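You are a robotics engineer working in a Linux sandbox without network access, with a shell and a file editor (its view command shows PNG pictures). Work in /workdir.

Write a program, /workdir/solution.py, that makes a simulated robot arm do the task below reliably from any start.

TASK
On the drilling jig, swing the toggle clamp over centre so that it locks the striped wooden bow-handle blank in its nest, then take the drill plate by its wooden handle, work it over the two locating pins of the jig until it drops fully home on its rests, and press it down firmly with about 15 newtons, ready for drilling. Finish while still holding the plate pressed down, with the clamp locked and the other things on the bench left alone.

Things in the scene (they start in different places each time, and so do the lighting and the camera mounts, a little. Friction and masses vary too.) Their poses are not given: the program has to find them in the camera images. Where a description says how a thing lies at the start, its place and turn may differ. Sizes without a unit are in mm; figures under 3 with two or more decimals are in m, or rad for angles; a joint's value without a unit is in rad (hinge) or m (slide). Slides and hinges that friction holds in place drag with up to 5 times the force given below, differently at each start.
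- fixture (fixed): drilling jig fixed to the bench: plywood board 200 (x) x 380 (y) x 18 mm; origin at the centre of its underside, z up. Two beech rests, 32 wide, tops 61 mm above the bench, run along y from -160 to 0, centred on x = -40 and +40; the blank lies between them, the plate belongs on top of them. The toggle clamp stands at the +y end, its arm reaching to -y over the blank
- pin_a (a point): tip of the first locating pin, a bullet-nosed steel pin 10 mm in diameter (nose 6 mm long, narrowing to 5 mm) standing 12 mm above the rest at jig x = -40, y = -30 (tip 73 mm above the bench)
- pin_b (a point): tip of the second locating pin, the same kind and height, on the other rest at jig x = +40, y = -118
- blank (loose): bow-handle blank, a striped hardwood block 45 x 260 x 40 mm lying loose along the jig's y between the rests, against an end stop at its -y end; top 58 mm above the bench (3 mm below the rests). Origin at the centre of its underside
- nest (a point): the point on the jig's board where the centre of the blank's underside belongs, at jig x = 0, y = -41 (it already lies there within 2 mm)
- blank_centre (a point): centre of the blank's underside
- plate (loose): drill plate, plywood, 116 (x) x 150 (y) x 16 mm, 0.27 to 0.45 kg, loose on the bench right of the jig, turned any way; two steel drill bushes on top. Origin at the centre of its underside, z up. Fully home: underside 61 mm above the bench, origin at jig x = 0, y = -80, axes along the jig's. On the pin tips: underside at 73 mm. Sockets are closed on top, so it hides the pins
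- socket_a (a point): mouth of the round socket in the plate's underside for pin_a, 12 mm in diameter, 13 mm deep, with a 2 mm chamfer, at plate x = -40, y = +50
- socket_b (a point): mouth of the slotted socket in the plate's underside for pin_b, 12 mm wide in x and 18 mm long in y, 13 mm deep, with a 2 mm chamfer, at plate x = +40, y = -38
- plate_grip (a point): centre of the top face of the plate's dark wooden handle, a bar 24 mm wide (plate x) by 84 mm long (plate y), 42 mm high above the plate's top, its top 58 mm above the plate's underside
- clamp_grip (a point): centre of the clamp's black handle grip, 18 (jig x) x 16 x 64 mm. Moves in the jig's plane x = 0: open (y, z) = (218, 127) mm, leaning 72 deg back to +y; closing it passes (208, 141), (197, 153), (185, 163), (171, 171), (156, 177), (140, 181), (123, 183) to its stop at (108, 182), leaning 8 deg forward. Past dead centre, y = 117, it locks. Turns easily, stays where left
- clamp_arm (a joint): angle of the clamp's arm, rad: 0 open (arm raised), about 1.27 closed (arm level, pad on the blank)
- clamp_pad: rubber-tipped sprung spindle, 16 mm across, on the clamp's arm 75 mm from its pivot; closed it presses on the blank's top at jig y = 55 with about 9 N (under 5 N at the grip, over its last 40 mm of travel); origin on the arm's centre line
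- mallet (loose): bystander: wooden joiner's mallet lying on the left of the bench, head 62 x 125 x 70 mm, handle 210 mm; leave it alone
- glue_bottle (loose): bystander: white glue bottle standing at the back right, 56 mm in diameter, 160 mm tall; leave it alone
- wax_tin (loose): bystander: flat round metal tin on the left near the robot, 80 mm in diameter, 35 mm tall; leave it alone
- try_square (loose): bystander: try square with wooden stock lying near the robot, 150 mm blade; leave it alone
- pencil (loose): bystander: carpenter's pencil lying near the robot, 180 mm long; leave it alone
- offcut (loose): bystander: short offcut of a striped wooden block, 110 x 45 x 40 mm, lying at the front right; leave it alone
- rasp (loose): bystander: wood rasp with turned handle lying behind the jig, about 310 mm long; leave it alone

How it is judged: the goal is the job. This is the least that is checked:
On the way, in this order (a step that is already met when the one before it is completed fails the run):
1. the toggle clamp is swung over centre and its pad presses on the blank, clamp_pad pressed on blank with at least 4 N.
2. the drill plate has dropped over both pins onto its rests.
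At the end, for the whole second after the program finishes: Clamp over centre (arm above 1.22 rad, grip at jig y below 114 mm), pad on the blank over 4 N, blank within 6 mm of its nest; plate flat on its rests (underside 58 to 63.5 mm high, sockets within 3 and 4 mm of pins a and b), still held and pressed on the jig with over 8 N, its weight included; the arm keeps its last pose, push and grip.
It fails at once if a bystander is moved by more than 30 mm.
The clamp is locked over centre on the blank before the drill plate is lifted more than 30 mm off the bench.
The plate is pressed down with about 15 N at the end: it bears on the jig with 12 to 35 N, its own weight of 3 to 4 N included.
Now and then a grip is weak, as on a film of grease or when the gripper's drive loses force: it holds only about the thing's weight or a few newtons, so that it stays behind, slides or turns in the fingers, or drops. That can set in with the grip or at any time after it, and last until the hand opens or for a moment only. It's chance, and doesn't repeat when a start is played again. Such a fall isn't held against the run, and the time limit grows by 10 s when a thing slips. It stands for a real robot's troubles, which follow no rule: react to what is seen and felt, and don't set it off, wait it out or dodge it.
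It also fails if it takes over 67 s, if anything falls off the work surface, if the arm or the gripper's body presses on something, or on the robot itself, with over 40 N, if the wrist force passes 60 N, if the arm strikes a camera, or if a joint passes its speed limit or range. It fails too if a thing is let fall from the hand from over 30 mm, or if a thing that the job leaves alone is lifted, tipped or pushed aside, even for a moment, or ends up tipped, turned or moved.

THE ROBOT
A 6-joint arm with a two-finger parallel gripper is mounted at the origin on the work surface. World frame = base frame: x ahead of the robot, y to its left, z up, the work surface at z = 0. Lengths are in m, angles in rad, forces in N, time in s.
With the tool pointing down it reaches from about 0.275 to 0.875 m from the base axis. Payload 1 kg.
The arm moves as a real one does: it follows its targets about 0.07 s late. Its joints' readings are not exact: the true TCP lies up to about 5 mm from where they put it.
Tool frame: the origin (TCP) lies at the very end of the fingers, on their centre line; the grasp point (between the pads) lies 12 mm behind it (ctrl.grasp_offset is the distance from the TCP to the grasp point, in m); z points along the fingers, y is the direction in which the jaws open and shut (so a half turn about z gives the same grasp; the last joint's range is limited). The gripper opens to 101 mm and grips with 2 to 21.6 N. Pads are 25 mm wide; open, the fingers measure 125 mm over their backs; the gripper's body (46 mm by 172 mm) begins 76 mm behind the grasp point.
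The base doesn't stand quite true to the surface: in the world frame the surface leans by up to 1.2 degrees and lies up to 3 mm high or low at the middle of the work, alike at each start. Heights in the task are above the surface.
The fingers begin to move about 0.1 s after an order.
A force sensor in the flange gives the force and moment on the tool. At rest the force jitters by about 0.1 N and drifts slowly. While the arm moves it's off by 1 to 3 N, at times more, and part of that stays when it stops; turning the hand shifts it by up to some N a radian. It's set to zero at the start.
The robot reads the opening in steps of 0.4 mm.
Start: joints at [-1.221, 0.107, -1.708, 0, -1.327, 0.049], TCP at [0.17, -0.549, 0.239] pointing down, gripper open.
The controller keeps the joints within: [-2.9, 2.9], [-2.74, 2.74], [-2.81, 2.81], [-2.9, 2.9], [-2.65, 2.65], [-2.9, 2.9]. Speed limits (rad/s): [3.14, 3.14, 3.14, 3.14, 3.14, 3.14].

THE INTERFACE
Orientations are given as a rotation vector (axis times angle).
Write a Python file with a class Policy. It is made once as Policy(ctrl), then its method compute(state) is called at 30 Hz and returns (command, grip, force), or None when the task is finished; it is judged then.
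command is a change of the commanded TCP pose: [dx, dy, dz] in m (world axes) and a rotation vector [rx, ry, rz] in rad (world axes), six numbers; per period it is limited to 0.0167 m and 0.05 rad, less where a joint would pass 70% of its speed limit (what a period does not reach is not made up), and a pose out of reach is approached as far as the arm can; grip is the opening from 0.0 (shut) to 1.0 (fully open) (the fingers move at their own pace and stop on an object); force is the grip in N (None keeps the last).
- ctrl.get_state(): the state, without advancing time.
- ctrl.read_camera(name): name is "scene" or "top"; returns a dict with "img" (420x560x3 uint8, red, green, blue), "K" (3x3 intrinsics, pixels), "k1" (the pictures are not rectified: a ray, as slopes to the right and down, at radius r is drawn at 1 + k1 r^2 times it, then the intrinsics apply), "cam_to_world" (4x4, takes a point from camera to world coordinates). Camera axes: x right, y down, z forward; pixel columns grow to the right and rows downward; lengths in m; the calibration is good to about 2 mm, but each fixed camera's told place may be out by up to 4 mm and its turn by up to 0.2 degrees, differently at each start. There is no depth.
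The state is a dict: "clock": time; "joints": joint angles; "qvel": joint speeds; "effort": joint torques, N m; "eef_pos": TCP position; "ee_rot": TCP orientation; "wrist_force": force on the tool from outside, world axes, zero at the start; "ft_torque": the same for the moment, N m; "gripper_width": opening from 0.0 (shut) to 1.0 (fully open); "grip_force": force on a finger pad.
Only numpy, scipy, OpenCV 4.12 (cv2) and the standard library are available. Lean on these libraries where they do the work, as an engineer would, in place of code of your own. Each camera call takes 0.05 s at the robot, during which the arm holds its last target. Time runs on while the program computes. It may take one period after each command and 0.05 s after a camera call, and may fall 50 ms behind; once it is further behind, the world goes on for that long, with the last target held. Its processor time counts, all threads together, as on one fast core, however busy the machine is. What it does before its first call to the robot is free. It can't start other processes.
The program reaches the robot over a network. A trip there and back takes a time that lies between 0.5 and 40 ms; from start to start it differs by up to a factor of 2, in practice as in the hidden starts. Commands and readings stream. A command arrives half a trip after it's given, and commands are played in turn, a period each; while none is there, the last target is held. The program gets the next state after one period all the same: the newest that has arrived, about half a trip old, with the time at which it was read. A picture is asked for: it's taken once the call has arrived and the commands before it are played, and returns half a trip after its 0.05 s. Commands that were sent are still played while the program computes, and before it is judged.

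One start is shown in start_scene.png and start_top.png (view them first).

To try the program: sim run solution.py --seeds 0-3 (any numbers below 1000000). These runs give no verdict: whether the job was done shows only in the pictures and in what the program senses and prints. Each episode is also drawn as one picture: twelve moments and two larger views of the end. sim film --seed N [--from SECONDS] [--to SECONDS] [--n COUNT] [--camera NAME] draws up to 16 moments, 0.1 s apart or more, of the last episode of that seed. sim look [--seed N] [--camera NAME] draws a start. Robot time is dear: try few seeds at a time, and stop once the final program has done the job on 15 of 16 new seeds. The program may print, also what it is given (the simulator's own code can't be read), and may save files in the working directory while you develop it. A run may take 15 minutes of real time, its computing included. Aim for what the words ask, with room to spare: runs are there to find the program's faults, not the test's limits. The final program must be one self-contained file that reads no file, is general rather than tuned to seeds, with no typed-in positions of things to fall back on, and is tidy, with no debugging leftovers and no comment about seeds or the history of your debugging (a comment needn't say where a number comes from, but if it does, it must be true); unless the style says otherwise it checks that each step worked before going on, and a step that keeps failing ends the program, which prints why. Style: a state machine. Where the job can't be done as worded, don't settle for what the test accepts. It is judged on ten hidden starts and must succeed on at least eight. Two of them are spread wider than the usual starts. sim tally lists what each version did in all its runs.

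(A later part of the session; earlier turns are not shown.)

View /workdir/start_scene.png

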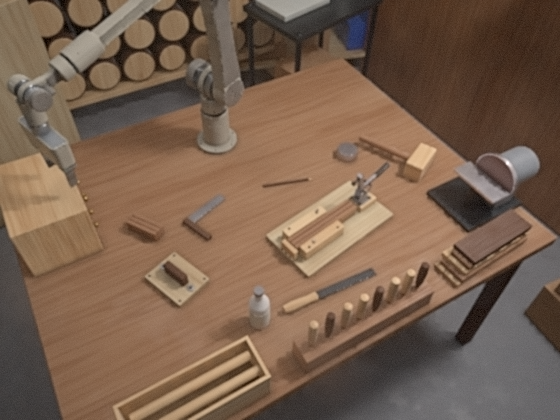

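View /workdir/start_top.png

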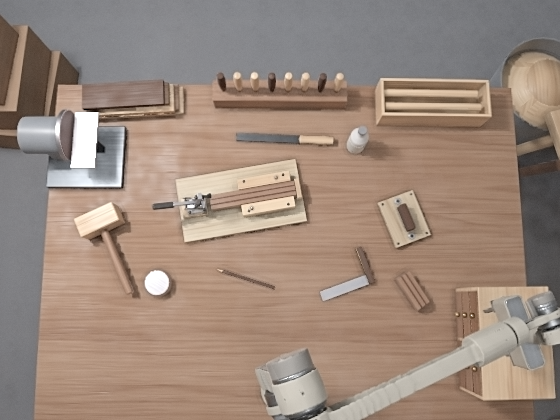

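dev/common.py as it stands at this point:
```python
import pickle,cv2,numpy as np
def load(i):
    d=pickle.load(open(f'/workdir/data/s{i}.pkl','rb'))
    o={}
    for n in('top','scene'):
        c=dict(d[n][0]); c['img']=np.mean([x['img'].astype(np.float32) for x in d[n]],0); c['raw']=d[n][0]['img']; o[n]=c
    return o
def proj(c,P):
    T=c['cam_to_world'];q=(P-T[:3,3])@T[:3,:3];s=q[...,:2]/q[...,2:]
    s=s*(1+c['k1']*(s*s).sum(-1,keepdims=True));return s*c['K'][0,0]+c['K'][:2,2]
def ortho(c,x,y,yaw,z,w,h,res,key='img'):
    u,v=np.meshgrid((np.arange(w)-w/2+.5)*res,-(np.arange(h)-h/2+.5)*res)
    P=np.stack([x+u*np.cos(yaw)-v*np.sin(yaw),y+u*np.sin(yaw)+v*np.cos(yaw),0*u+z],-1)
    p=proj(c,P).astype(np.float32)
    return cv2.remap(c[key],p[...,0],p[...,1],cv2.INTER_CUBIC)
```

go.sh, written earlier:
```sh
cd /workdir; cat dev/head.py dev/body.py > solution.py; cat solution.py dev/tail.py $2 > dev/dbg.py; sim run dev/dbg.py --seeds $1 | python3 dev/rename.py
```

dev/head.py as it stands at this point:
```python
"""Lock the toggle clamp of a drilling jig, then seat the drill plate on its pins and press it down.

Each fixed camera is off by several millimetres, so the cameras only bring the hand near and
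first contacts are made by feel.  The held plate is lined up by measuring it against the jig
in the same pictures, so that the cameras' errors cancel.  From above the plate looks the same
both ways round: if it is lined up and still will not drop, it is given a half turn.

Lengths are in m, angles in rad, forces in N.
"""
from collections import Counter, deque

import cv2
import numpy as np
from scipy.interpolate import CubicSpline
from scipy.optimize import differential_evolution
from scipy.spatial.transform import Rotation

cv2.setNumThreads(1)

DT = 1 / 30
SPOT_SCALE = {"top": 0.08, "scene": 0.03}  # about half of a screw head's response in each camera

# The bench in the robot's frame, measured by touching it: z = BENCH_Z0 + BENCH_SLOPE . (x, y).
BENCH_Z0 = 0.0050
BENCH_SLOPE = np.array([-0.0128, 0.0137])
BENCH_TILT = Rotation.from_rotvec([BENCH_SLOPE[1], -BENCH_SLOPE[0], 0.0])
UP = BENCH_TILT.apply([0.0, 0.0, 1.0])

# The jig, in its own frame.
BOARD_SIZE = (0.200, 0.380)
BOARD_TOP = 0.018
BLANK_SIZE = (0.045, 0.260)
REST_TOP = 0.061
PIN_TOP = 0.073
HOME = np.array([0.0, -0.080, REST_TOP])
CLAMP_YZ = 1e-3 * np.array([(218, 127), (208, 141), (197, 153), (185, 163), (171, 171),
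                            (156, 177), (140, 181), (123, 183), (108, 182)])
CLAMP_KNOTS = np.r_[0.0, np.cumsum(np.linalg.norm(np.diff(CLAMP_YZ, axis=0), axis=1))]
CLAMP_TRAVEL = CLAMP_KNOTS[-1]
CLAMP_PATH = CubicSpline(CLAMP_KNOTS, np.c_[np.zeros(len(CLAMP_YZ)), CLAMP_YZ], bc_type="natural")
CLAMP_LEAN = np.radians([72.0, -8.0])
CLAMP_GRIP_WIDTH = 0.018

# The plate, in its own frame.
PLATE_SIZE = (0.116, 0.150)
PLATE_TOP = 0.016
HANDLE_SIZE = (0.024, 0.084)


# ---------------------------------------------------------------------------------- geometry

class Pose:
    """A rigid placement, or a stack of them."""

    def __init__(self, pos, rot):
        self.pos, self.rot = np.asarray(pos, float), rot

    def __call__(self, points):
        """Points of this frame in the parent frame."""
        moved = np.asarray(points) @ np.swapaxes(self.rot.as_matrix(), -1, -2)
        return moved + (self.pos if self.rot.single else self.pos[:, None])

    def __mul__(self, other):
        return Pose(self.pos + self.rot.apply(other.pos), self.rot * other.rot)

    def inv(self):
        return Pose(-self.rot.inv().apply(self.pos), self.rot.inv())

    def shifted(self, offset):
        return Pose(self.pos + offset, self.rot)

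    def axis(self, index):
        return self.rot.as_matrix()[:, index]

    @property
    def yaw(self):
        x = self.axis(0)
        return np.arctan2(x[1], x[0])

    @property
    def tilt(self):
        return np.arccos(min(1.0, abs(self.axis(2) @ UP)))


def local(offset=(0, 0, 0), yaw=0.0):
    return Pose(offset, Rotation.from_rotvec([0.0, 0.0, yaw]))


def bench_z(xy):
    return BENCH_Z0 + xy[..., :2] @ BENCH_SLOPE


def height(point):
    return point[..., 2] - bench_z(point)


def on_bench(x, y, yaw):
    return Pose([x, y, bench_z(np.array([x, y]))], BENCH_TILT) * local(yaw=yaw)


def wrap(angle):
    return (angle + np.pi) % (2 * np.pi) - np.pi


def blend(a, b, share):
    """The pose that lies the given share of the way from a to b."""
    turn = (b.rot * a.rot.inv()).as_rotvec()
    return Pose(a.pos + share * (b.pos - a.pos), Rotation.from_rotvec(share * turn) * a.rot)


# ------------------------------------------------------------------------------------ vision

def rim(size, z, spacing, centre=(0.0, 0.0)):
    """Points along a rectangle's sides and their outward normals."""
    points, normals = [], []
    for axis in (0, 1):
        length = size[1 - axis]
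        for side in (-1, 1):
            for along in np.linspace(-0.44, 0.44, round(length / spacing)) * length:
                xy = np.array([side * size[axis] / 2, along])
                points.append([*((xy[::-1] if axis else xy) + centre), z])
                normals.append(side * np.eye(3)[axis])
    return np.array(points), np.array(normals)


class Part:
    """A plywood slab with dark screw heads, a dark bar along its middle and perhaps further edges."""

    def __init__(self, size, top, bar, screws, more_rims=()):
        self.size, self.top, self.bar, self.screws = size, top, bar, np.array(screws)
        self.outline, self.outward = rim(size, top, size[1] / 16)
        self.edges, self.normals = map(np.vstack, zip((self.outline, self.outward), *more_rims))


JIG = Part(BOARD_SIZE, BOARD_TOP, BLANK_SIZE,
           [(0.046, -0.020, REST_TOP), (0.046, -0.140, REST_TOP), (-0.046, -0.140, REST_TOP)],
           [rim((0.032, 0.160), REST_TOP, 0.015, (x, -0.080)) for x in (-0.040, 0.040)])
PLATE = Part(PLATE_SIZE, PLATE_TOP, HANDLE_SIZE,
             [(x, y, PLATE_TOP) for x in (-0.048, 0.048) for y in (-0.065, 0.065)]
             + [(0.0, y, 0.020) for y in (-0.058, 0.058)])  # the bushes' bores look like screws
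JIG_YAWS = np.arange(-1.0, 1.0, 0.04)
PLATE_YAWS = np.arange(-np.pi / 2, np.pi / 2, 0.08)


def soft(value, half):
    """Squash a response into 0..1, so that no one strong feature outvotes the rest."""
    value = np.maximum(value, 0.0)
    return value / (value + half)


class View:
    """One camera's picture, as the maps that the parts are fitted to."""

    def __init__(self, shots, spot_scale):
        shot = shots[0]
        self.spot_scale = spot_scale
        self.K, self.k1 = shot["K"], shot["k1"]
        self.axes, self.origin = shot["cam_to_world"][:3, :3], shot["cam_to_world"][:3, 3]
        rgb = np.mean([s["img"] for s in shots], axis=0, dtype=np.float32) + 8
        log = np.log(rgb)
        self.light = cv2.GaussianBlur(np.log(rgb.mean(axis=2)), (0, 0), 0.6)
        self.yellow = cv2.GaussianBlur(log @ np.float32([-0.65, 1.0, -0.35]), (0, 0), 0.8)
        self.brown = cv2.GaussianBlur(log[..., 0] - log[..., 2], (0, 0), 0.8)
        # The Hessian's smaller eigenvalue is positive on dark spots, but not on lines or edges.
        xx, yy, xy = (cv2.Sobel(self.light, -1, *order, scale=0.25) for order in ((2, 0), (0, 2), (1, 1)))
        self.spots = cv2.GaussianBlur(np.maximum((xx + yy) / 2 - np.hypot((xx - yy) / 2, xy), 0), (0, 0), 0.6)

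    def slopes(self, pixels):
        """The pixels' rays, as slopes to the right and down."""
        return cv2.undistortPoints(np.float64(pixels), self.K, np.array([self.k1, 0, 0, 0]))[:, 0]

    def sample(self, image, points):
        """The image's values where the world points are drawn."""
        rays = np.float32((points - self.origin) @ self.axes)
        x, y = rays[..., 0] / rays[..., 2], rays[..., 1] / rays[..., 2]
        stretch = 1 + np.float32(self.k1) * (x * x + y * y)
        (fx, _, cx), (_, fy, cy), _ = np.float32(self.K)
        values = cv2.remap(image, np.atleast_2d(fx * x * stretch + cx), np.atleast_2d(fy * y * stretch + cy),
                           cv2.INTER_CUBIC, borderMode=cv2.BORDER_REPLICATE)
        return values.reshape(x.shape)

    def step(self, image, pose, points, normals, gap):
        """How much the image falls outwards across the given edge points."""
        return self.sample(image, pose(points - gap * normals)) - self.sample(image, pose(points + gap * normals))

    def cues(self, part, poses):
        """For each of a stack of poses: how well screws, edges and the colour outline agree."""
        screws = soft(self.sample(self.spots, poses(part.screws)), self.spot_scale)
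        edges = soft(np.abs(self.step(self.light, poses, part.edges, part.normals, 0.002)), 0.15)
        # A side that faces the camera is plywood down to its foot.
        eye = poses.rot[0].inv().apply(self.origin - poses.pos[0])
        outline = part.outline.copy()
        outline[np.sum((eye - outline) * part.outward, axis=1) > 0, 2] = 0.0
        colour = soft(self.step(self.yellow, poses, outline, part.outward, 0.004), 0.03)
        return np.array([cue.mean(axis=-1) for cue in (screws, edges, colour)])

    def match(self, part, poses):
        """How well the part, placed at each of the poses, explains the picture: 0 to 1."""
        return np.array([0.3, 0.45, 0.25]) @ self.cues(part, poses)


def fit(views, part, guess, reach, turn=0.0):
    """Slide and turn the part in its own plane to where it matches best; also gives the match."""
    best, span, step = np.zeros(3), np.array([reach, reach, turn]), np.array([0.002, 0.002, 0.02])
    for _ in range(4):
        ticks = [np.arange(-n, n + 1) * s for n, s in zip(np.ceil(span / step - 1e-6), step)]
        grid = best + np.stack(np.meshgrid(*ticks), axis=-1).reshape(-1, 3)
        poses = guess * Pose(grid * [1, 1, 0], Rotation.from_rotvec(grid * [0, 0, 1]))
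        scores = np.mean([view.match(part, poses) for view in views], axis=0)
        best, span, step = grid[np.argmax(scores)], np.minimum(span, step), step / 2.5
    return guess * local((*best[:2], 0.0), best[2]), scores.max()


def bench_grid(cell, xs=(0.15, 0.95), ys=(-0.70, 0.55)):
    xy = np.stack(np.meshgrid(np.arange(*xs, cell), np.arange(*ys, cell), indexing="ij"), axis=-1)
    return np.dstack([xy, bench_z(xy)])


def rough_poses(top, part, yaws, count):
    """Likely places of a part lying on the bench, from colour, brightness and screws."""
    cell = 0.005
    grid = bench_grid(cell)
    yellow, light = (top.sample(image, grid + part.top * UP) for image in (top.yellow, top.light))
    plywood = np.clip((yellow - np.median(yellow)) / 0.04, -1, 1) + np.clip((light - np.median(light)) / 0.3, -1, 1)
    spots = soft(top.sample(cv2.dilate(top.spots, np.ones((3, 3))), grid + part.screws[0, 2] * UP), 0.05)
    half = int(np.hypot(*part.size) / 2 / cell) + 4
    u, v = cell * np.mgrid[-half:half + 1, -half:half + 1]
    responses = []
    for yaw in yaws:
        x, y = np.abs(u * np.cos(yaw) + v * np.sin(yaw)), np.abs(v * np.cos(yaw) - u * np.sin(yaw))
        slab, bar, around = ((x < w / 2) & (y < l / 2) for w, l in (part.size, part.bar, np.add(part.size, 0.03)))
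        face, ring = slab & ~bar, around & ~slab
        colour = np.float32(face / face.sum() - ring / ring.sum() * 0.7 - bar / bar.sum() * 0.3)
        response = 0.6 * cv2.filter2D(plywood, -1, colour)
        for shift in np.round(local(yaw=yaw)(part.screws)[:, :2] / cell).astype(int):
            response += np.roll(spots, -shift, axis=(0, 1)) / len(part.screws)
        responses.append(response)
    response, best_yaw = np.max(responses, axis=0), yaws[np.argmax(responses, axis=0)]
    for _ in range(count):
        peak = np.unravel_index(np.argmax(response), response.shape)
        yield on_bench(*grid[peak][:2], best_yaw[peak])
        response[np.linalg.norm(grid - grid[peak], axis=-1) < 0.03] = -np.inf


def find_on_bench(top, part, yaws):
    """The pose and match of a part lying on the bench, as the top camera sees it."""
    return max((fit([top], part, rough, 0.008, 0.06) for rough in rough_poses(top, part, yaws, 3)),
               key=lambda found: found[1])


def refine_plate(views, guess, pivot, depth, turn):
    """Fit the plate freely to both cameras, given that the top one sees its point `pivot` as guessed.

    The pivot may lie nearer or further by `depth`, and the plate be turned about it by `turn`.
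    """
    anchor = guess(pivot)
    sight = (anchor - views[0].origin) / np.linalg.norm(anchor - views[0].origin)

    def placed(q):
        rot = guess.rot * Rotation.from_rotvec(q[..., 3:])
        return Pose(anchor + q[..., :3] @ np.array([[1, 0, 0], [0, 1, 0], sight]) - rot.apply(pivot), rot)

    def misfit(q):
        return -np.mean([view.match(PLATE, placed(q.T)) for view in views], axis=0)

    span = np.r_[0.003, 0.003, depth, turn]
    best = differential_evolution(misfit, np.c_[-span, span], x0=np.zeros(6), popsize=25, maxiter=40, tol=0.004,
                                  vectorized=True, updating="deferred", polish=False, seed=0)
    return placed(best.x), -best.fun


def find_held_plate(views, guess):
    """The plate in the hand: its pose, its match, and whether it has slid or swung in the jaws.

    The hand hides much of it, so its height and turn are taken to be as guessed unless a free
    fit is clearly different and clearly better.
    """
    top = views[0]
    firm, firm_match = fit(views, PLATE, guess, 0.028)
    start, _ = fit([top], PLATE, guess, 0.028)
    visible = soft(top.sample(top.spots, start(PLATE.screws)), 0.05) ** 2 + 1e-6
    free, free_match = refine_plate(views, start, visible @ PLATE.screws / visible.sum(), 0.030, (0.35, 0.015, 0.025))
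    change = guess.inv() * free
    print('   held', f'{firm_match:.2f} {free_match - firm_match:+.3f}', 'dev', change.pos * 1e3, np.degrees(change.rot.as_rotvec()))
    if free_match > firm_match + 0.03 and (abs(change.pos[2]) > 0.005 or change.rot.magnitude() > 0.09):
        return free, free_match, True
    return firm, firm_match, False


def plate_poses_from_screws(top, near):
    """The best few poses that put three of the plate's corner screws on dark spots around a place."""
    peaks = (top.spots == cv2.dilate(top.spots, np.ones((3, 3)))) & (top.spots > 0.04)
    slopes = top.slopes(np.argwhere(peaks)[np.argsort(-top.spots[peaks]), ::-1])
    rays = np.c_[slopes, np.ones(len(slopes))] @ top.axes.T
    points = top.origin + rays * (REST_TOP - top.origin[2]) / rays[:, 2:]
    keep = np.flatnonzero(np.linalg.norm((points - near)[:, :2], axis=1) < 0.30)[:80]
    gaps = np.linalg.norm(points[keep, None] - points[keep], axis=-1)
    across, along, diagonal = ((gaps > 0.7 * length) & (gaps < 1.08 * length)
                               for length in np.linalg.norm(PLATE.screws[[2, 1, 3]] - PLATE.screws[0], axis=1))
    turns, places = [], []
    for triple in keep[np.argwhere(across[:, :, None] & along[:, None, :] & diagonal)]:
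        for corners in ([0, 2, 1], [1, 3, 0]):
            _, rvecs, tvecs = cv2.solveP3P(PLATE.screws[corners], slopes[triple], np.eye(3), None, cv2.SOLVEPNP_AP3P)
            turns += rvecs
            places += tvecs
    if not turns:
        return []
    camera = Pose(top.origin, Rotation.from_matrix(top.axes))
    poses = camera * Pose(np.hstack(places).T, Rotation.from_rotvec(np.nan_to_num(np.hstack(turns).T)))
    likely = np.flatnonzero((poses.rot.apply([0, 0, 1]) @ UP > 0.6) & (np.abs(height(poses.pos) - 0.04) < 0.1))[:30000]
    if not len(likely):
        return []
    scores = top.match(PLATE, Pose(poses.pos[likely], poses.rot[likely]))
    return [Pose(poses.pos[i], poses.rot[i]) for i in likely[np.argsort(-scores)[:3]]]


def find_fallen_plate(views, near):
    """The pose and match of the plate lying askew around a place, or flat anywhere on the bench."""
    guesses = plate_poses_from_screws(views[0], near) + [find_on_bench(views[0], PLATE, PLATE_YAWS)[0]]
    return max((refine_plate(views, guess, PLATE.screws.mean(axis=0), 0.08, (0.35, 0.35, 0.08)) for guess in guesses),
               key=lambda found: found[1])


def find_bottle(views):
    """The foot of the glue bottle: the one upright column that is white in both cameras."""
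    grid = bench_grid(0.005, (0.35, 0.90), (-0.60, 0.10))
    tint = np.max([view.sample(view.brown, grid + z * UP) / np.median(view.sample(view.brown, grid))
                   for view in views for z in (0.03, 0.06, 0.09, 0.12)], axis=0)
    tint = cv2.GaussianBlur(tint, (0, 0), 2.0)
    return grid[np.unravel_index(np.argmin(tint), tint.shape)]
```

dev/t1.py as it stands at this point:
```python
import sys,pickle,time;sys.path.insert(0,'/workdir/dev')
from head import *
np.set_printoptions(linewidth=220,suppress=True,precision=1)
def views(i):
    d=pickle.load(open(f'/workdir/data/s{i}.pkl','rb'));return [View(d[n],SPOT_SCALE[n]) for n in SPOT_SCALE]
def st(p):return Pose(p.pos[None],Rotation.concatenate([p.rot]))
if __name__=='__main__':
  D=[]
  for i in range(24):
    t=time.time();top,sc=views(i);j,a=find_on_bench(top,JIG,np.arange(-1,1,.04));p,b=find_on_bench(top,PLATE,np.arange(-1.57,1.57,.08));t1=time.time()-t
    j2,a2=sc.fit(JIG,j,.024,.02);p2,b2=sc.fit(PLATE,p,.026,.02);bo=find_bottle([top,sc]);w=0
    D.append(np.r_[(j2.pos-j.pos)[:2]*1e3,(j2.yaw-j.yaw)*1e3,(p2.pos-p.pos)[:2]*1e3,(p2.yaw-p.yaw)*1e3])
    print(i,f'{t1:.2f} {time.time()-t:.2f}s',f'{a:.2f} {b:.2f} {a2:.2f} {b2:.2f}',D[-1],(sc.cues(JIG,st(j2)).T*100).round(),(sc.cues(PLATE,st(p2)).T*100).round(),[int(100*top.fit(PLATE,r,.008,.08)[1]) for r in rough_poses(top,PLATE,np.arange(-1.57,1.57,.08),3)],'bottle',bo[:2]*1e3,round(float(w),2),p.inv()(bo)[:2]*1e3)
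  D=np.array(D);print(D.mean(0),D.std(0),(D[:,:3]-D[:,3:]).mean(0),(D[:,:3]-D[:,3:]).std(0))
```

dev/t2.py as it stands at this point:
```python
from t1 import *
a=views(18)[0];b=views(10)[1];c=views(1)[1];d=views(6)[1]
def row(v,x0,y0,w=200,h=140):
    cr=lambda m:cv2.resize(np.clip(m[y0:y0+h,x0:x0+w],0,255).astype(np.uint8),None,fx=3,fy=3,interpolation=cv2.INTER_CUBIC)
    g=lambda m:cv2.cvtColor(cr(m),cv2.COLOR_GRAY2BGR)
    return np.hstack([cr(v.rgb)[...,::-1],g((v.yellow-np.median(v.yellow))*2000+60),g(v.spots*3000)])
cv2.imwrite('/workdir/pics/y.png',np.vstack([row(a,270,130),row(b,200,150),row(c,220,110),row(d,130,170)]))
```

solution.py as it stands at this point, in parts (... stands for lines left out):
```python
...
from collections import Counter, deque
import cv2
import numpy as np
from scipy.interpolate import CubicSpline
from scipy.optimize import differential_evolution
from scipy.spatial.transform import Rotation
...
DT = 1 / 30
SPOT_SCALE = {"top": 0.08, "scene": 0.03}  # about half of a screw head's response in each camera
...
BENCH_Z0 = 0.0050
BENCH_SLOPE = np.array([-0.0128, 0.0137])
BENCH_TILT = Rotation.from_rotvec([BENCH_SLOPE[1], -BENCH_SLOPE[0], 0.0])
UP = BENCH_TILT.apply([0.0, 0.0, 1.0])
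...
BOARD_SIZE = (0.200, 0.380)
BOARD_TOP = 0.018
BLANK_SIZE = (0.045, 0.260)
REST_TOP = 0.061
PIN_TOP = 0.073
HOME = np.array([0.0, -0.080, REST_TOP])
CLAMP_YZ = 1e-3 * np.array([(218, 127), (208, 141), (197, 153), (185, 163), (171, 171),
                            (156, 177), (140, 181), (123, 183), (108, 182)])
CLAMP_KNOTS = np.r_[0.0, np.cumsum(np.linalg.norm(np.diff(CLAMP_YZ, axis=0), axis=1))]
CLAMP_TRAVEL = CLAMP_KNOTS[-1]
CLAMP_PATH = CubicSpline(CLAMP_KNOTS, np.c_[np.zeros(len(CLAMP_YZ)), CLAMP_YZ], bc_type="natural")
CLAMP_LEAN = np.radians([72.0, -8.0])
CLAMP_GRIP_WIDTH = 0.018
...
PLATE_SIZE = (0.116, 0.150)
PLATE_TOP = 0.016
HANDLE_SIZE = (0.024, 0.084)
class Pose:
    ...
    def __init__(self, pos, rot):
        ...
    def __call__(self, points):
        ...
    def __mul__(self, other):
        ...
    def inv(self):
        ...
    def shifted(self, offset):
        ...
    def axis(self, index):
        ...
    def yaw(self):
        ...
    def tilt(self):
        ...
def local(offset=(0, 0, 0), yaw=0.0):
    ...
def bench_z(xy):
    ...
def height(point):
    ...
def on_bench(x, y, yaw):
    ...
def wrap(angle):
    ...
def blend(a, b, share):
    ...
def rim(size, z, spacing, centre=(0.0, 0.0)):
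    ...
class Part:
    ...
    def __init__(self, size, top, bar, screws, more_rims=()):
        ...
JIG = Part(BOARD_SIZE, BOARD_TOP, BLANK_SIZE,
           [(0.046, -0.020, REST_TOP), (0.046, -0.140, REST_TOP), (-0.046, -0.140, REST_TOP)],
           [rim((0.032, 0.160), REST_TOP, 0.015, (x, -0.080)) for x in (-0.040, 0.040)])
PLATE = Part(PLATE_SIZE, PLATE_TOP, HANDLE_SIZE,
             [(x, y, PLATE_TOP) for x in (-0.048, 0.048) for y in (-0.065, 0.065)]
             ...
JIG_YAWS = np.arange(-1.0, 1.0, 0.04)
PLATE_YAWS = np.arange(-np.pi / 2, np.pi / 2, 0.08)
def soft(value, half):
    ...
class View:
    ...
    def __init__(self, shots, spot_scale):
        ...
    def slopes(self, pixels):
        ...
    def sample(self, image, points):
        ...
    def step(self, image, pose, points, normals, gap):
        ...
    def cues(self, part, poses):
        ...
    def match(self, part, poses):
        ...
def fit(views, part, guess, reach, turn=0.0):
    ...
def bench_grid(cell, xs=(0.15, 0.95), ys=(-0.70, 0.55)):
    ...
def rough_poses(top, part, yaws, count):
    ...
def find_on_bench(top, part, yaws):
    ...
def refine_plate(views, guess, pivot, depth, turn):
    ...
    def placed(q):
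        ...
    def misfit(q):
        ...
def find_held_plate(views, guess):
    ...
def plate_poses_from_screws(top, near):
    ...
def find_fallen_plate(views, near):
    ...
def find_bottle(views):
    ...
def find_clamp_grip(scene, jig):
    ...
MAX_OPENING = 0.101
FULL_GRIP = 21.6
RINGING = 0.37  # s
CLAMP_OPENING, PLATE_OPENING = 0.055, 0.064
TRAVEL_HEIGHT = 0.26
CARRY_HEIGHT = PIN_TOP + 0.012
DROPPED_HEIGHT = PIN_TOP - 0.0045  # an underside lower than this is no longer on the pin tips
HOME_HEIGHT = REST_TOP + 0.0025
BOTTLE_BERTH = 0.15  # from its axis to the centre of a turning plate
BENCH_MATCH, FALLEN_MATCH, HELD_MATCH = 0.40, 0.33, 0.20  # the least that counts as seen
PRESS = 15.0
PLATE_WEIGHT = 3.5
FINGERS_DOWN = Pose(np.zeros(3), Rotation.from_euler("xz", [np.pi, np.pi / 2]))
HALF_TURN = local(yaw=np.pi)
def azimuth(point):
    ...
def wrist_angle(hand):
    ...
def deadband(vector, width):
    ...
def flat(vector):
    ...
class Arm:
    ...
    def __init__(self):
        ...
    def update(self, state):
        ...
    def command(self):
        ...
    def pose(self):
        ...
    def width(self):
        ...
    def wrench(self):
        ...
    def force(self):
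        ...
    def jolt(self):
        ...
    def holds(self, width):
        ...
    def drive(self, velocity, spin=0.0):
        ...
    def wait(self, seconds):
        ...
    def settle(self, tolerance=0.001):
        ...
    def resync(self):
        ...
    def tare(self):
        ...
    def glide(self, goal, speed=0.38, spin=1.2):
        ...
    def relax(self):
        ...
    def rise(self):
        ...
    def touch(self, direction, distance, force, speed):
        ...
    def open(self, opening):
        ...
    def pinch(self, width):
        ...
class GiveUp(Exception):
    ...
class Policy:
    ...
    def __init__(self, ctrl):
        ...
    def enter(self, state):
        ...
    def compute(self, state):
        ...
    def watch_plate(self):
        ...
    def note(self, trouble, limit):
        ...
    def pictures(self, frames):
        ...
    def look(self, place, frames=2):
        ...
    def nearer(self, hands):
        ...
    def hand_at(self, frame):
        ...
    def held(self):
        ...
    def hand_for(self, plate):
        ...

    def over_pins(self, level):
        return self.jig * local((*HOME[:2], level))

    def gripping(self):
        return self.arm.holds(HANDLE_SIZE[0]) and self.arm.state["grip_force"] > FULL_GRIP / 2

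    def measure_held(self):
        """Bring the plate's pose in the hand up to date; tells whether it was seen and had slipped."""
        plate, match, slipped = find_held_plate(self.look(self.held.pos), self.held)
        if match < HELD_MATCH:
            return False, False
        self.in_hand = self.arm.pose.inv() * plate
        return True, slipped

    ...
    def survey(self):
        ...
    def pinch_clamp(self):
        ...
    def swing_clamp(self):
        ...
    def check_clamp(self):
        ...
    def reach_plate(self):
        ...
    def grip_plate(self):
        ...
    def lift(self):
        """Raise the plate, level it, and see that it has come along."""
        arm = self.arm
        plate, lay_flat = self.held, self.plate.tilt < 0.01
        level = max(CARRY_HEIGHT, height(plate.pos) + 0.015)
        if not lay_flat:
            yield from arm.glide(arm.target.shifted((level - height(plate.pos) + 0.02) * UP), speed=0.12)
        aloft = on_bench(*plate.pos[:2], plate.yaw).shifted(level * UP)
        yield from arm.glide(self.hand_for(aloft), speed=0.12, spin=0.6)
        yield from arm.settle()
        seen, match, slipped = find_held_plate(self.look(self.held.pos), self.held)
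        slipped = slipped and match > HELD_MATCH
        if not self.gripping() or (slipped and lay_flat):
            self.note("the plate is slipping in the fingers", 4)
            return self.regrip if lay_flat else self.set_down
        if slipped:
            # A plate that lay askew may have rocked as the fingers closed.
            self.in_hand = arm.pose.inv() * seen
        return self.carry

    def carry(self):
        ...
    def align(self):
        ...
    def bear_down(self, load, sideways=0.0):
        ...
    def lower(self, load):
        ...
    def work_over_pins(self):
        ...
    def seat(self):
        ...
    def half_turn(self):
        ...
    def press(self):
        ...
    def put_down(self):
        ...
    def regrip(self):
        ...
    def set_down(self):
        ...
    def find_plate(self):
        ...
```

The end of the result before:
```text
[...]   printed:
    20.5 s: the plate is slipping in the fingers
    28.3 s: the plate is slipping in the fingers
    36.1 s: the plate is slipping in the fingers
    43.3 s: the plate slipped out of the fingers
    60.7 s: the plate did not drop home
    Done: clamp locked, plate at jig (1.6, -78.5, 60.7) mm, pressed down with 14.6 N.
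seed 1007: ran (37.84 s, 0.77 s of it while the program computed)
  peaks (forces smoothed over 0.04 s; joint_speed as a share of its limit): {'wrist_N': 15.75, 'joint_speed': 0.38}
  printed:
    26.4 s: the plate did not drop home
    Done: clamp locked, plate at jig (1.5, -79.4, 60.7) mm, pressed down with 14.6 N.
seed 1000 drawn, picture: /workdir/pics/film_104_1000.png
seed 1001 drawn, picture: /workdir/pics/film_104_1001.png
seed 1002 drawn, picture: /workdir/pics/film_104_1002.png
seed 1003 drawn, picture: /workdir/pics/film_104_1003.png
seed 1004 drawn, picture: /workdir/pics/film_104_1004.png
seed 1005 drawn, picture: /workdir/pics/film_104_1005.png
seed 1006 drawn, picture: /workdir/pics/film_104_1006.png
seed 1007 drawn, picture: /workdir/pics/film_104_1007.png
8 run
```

```bash
cd /workdir; sim film --seed 1006 --from 17.5 --to 45 --n 16; cp pics/part_*_1006.png pics/a1006.png; bash dev/go.sh 1006,1001
```

View /workdir/pics/a1006.png

```text
picture: /workdir/pics/part_1_1006.png
seed 1006: ran (57.87 s, 1.17 s of it while the program computed)
  peaks (forces smoothed over 0.04 s; joint_speed as a share of its limit): {'wrist_N': 15.49, 'joint_speed': 0.34}
  printed:
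    [1.1] pinch_clamp
    [7.3] swing_clamp
       swing True 25.195280172756267 [  5.1225  98.3021 175.2861]
    [10.8] check_clamp
       clamp [  0.     112.0187 182.4156]
    [12.1] reach_plate
    [16.7] grip_plate
       touch -0.31587825552474236 gap 0.05323184322763436
    [19.2] lift
       weight [ 0.1423  0.0276 -3.7134] 21.599892675876617
       held 0.31 +0.032 dev [ 2.7423 -4.6948 -2.6266] [-6.1841  0.042   0.2164]
    20.6 s: the plate is slipping in the fingers
    [20.6] regrip
    [24.9] grip_plate
       touch -0.39973875359072475 gap 0.09042507773877537
    [27.1] lift
    27.8 s: the plate slipped out of the fingers
    [27.8] find_plate
       fallen 0.6097272992134095 [  20.9491 -411.0146    0.9545] 0.39099419993930706
    [31.6] reach_plate
    [36.4] grip_plate
       touch -0.342640157322719 gap 0.13437102405065154
    [38.9] lift
       weight [-0.0003  0.3549 -3.5481] 21.58170372247696
       held 0.31 +0.030 dev [ 3.0676 -0.4374 -7.958 ] [-4.9815  0.7769  1.2926]
    40.3 s: the plate is slipping in the fingers
    [40.3] regrip
    [44.6] grip_plate
       touch -0.32389926245353706 gap 0.05831200756703861
    [46.8] lift
       weight [-0.1625  0.2205 -3.0876] 21.45638870340065
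       held 0.30 +0.033 dev [ 3.4431 -4.0686 -3.4747] [-5.4407  0.7791  1.038 ]
    48.2 s: the plate is slipping in the fingers
    [48.2] regrip
    [52.5] grip_plate
       touch -0.3315009731639715 gap 0.06283656503066476
    [54.6] lift
       weight [-0.1833  0.5915 -3.312 ] 21.456719476440753
       held 0.32 +0.036 dev [ 2.8917 -1.1528 -7.1148] [-5.6815  0.711   1.3656]
    Giving up: the plate is slipping in the fingers, 4 times.
seed 1001: ran (29.94 s, 0.46 s of it while the program computed)
  peaks (forces smoothed over 0.04 s; joint_speed as a share of its limit): {'wrist_N': 15.52, 'joint_speed': 0.33}
  printed:
    [1.0] pinch_clamp
    [6.7] swing_clamp
       swing True 20.195280172756263 [  2.3029 101.6355 172.8813]
    [10.1] check_clamp
       clamp [  0.     111.0207 182.3161]
    [11.3] reach_plate
    [16.1] grip_plate
       touch -0.4892698909303612 gap 0.6371132135701875
    [18.6] lift
       weight [ 0.4202  0.1189 -3.2811] 21.596877872943878
       held 0.36 +0.017 dev [ 0.4968 -3.4518 -5.1498] [-5.3395  0.5842  0.7859]
    [20.0] carry
    [22.9] align
       held 0.32 +0.003 dev [-1.1065  5.1374  1.4359] [ 2.4737  0.6808 -1.0553]
    [24.0] seat
       held 0.34 +0.002 dev [0.1752 0.1864 0.3214] [ 0.2881  0.6891 -0.0631]
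       seat [  1.4325 -80.5348  60.8407] [-3.2535  0.0941  9.888 ]
    [25.8] press
    Done: clamp locked, plate at jig (1.7, -80.6, 60.8) mm, pressed down with 14.6 N.
seed 1001 drawn, picture: /workdir/pics/film_106_1001.png
seed 1006 drawn, picture: /workdir/pics/film_106_1006.png
2 run
```

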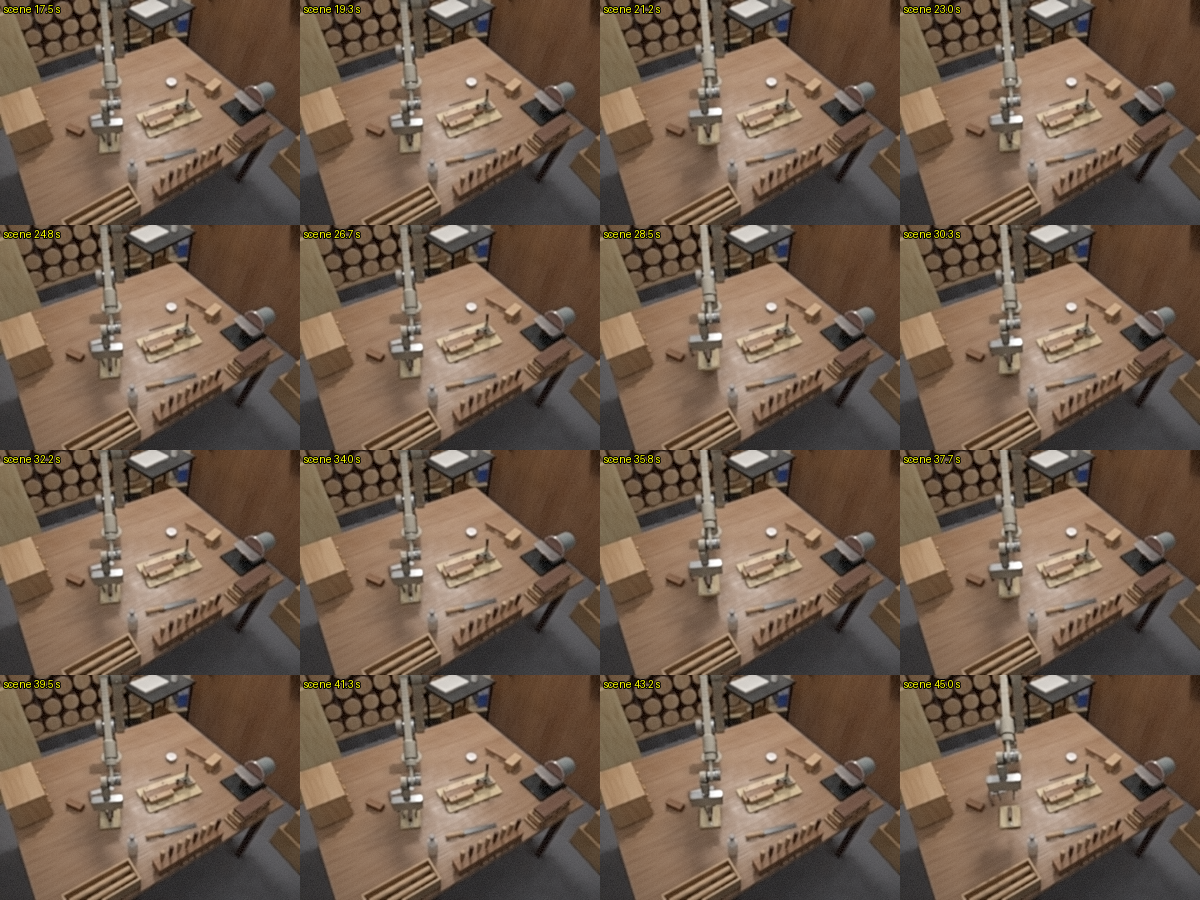

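```bash
cd /workdir; python3 - <<'E'
def rep(s,a,b):
    assert s.count(a)==1,(a,s.count(a)); return s.replace(a,b)
def between(s,a,b,new):
    i=s.index(a);j=s.index(b,i);return s[:i]+new+s[j:]
s=open('dev/head.py').read()
s=rep(s,"HANDLE_SIZE = (0.024, 0.084)\n",'''HANDLE_SIZE = (0.024, 0.084)

# Fingers, gripper body and wrist as boxes in the tool frame, with some room: half x, half y, z from, z to.
HAND_BOXES = [(0.018, 0.034, -0.090, 0.0), (0.031, 0.094, -0.170, -0.078), (0.045, 0.045, -0.320, -0.160)]
''')
s=rep(s,"        self.spot_scale = spot_scale\n","        self.spot_scale = spot_scale\n        self.screws_shown = self.edges_shown = 1.0\n")
s=rep(s,"    def step(self, image",'''    def in_sight(self, points, hand):
        """Which of the world points the hand does not hide."""
        start, eye = hand.inv()(points)[:, None], hand.inv()(self.origin)
        x, y, z = np.moveaxis(start + np.linspace(0, 0.3, 100)[:, None] * (eye - start), -1, 0)
        return ~np.any([(abs(x) < a) & (abs(y) < b) & (z > low) & (z < high) for a, b, low, high in HAND_BOXES],
                       axis=(0, 2))

    def mask_held_plate(self, plate, hand):
        """From now on, leave out of every match what the hand hides of the plate."""
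        self.screws_shown, self.edges_shown = (self.in_sight(plate(p), hand) for p in (PLATE.screws, PLATE.edges))

    def step(self, image''')
s=rep(s,"        return np.array([cue.mean(axis=-1) for cue in (screws, edges, colour)])","        cues = screws * self.screws_shown, edges * self.edges_shown, colour * self.edges_shown\n        return np.array([cue.mean(axis=-1) for cue in cues])")
s=rep(s,"def find_held_plate(views, guess):","def find_held_plate(views, guess, hand):")
s=rep(s,"    top = views[0]\n    firm,","    top = views[0]\n    for view in views:\n        view.mask_held_plate(guess, hand)\n    firm,")
s=rep(s,"0.05) ** 2 + 1e-6","0.05) ** 2 * top.screws_shown + 1e-6")
open('dev/head.py','w').write(s)
s=open('dev/body.py').read()
s=rep(s,"    def measure_held(self):",'''    def see_held(self):
        return find_held_plate(self.look(self.held.pos), self.held, self.arm.pose)

    def measure_held(self):''')
s=s.replace("= find_held_plate(self.look(self.held.pos), self.held)","= self.see_held()")
open('dev/body.py','w').write(s)
E
cat > dev/t12.py <<'E'
import sys,pickle,glob,io,contextlib,re
exec(open('/workdir/dev/head.py').read())
sys.path.insert(0,'/workdir/dev');from common import proj
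from multiprocessing import Pool
np.set_printoptions(precision=1,suppress=True)
mk=lambda m:Pose(m[0],Rotation.from_rotvec(m[1]))
def one(f):
    R=pickle.load(open(f,'rb'));vs=lambda sh:[View(sh[n],SPOT_SCALE[n]) for n in SPOT_SCALE]
    top,sc=vs(R['shots'][0]);j,_=find_on_bench(top,JIG,JIG_YAWS);p,_=find_on_bench(top,PLATE,PLATE_YAWS)
    j2,_=fit([sc],JIG,j,.024,.02);d=j2.pos-j.pos;p2,_=fit([sc],PLATE,p.shifted(d),.006,.02)
    marks=[(a.pos+.4*d,(.4*d,a.pos+.4*d-b.pos)) for a,b in((j,j2),(p,p2))];out=[]
    for sh in R['shots']:
        if sh['state'] not in('lift','align','seat'):continue
        hand=mk((sh['st']['eef_pos'],sh['st']['ee_rot']));g=hand*mk(sh['in_hand']);V=vs(sh)
        for v,s_ in zip(V,min(marks,key=lambda m:np.linalg.norm(m[0]-g.pos))[1]):v.origin=v.origin+s_
        r=[]
        for dz in(0,.01):
            b=io.StringIO()
            with contextlib.redirect_stdout(b):find_held_plate(V,g.shifted(dz*UP),hand)
            r.append([float(x) for x in re.findall(r'[-+]?\d+\.\d*',b.getvalue())])
        im=None
        if sh['state']=='lift':
            T=[]
            for v,n in zip(V,SPOT_SCALE):
                c=dict(sh[n][0]);c['cam_to_world']=c['cam_to_world'].copy();c['cam_to_world'][:3,3]=v.origin
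                o=proj(c,g.pos).round();t=cv2.resize(cv2.getRectSubPix(c['img'],(81,81),tuple(o)),None,fx=4,fy=4,interpolation=cv2.INTER_CUBIC)
                for q,m in zip(proj(c,g(np.vstack([PLATE.screws,PLATE.edges]))),np.r_[v.screws_shown,v.edges_shown]):cv2.circle(t,tuple(((q-o+40.5)*4).astype(int)),2,(0,255,0) if m else(255,0,0),-1)
                T.append(t)
            im=np.hstack(T)
        out.append((f.split('/')[-1][:-8],sh['state'],r,im))
    return out
O=sum(Pool(4).map(one,sorted(glob.glob('/workdir/data/s*_run.pkl'))),[])
for n,s_,r,_ in O:
    if s_=='lift' or r[0][1]>.014 or r[0][0]<.25:print(n,s_,'firm %.2f margin %+.3f dz %+.1f pitch %+.1f'%(r[0][0],r[0][1],r[0][4],r[0][5]),'| slid 10: %+.3f %+.1f'%(r[1][1],r[1][4]))
H=np.array([(r[0][0],r[0][1],r[1][1]) for n,s_,r,_ in O if s_!='lift']);np.set_printoptions(precision=3);print(len(H),np.percentile(H,[0,5,50,95,100],axis=0))
I={n:im for n,s_,r,im in O if im is not None};I=[I[k] for k in('s1006','s5','s31','s58','s13','s2','s6','s16','s1001')]
cv2.imwrite('/workdir/pics/y.png',np.vstack([np.hstack(I[i:i+3]) for i in(0,3,6)])[...,::-1])
E
python3 dev/t12.py
```

View /workdir/pics/y.png

```text
s1001 lift firm 0.25 margin +0.001 dz +1.4 pitch +3.0 | slid 10: +0.036 -8.5
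s1001 align firm 0.24 margin +0.002 dz -0.3 pitch +1.0 | slid 10: +0.037 -11.3
s1001 seat firm 0.24 margin +0.001 dz +0.3 pitch +0.7 | slid 10: +0.046 -10.2
s1006 lift firm 0.25 margin +0.002 dz +4.0 pitch +8.2 | slid 10: +0.023 -2.9
s1006 lift firm 0.25 margin +0.005 dz +5.3 pitch +7.8 | slid 10: +0.026 -4.6
s1006 lift firm 0.24 margin +0.008 dz +5.3 pitch +7.6 | slid 10: +0.027 -4.6
s1006 lift firm 0.25 margin +0.006 dz +5.2 pitch +7.4 | slid 10: +0.026 -4.5
s10 lift firm 0.37 margin +0.001 dz +0.8 pitch +0.5 | slid 10: +0.075 -9.4
s110 lift firm 0.37 margin +0.001 dz +0.8 pitch +0.5 | slid 10: +0.075 -9.4
s13 lift firm 0.23 margin +0.005 dz +5.0 pitch +8.0 | slid 10: +0.034 -5.5
s15 lift firm 0.31 margin +0.001 dz +0.2 pitch +0.1 | slid 10: +0.039 -9.9
s15 lift firm 0.26 margin +0.002 dz +1.1 pitch +0.4 | slid 10: +0.077 -8.7
s16 lift firm 0.37 margin +0.001 dz -0.5 pitch -0.6 | slid 10: +0.057 -9.9
s16 align firm 0.16 margin +0.089 dz -23.6 pitch -3.6 | slid 10: +0.088 -33.8
s16 lift firm 0.26 margin +0.001 dz -1.0 pitch -0.9 | slid 10: +0.033 -11.5
s18 lift firm 0.24 margin +0.000 dz +1.0 pitch -0.5 | slid 10: +0.084 -9.1
s1 lift firm 0.31 margin +0.003 dz +1.6 pitch -1.8 | slid 10: +0.090 -8.2
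s21 lift firm 0.26 margin +0.012 dz -2.8 pitch -7.8 | slid 10: +0.046 -13.7
s21 lift firm 0.40 margin +0.002 dz +0.4 pitch +0.9 | slid 10: +0.067 -9.2
s22 lift firm 0.27 margin +0.002 dz -1.2 pitch -0.1 | slid 10: +0.061 -10.9
s22 align firm 0.21 margin +0.002 dz -0.3 pitch +0.5 | slid 10: +0.045 -9.5
s22 seat firm 0.21 margin +0.003 dz +1.2 pitch +1.9 | slid 10: +0.047 -8.4
s2 lift firm 0.26 margin +0.001 dz -0.6 pitch +0.8 | slid 10: +0.051 -12.8
s31 lift firm 0.21 margin +0.001 dz +1.6 pitch +2.1 | slid 10: +0.030 -7.5
s3 lift firm 0.36 margin +0.003 dz +1.5 pitch -0.7 | slid 10: +0.083 -8.2
s3 lift firm 0.27 margin +0.003 dz -1.5 pitch +0.4 | slid 10: +0.085 -10.7
s43 lift firm 0.27 margin +0.099 dz -9.0 pitch -1.1 | slid 10: +0.118 -18.6
s43 lift firm 0.36 margin +0.004 dz +1.1 pitch -0.7 | slid 10: +0.089 -9.4
s43 align firm 0.20 margin -0.023 dz +7.9 pitch -16.4 | slid 10: +0.009 -2.0
s43 seat firm 0.20 margin -0.023 dz +8.9 pitch +11.7 | slid 10: +0.004 +27.1
s43 align firm 0.24 margin +0.004 dz +0.6 pitch +0.8 | slid 10: +0.072 -5.2
s43 seat firm 0.19 margin +0.002 dz +2.3 pitch +1.5 | slid 10: +0.033 -2.7
s4 lift firm 0.35 margin +0.005 dz +1.6 pitch +0.5 | slid 10: +0.075 -8.3
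s4 lift firm 0.32 margin +0.000 dz -0.3 pitch +0.4 | slid 10: +0.063 -9.8
s54 lift firm 0.34 margin +0.001 dz -0.2 pitch -0.1 | slid 10: +0.069 -10.0
s58 lift firm 0.21 margin +0.002 dz +1.2 pitch +4.7 | slid 10: +0.036 -8.4
s5 lift firm 0.31 margin +0.003 dz +2.6 pitch -1.5 | slid 10: +0.074 -7.5
s5 lift firm 0.31 margin +0.004 dz +1.7 pitch -1.1 | slid 10: +0.074 -8.3
s5 seat firm 0.28 margin +0.017 dz +2.8 pitch +3.6 | slid 10: +0.049 -7.4
s6 lift firm 0.27 margin +0.002 dz +0.1 pitch -0.9 | slid 10: +0.055 -9.6
s7 lift firm 0.27 margin +0.002 dz +0.4 pitch +0.2 | slid 10: +0.050 -10.0
s7 align firm 0.19 margin +0.093 dz -16.0 pitch +0.2 | slid 10: +0.062 -25.8
78 [[ 0.16  -0.023  0.004]
 [ 0.2    0.001  0.031]
 [ 0.27   0.004  0.066]
 [ 0.32   0.013  0.083]
 [ 0.34   0.093  0.093]]
```

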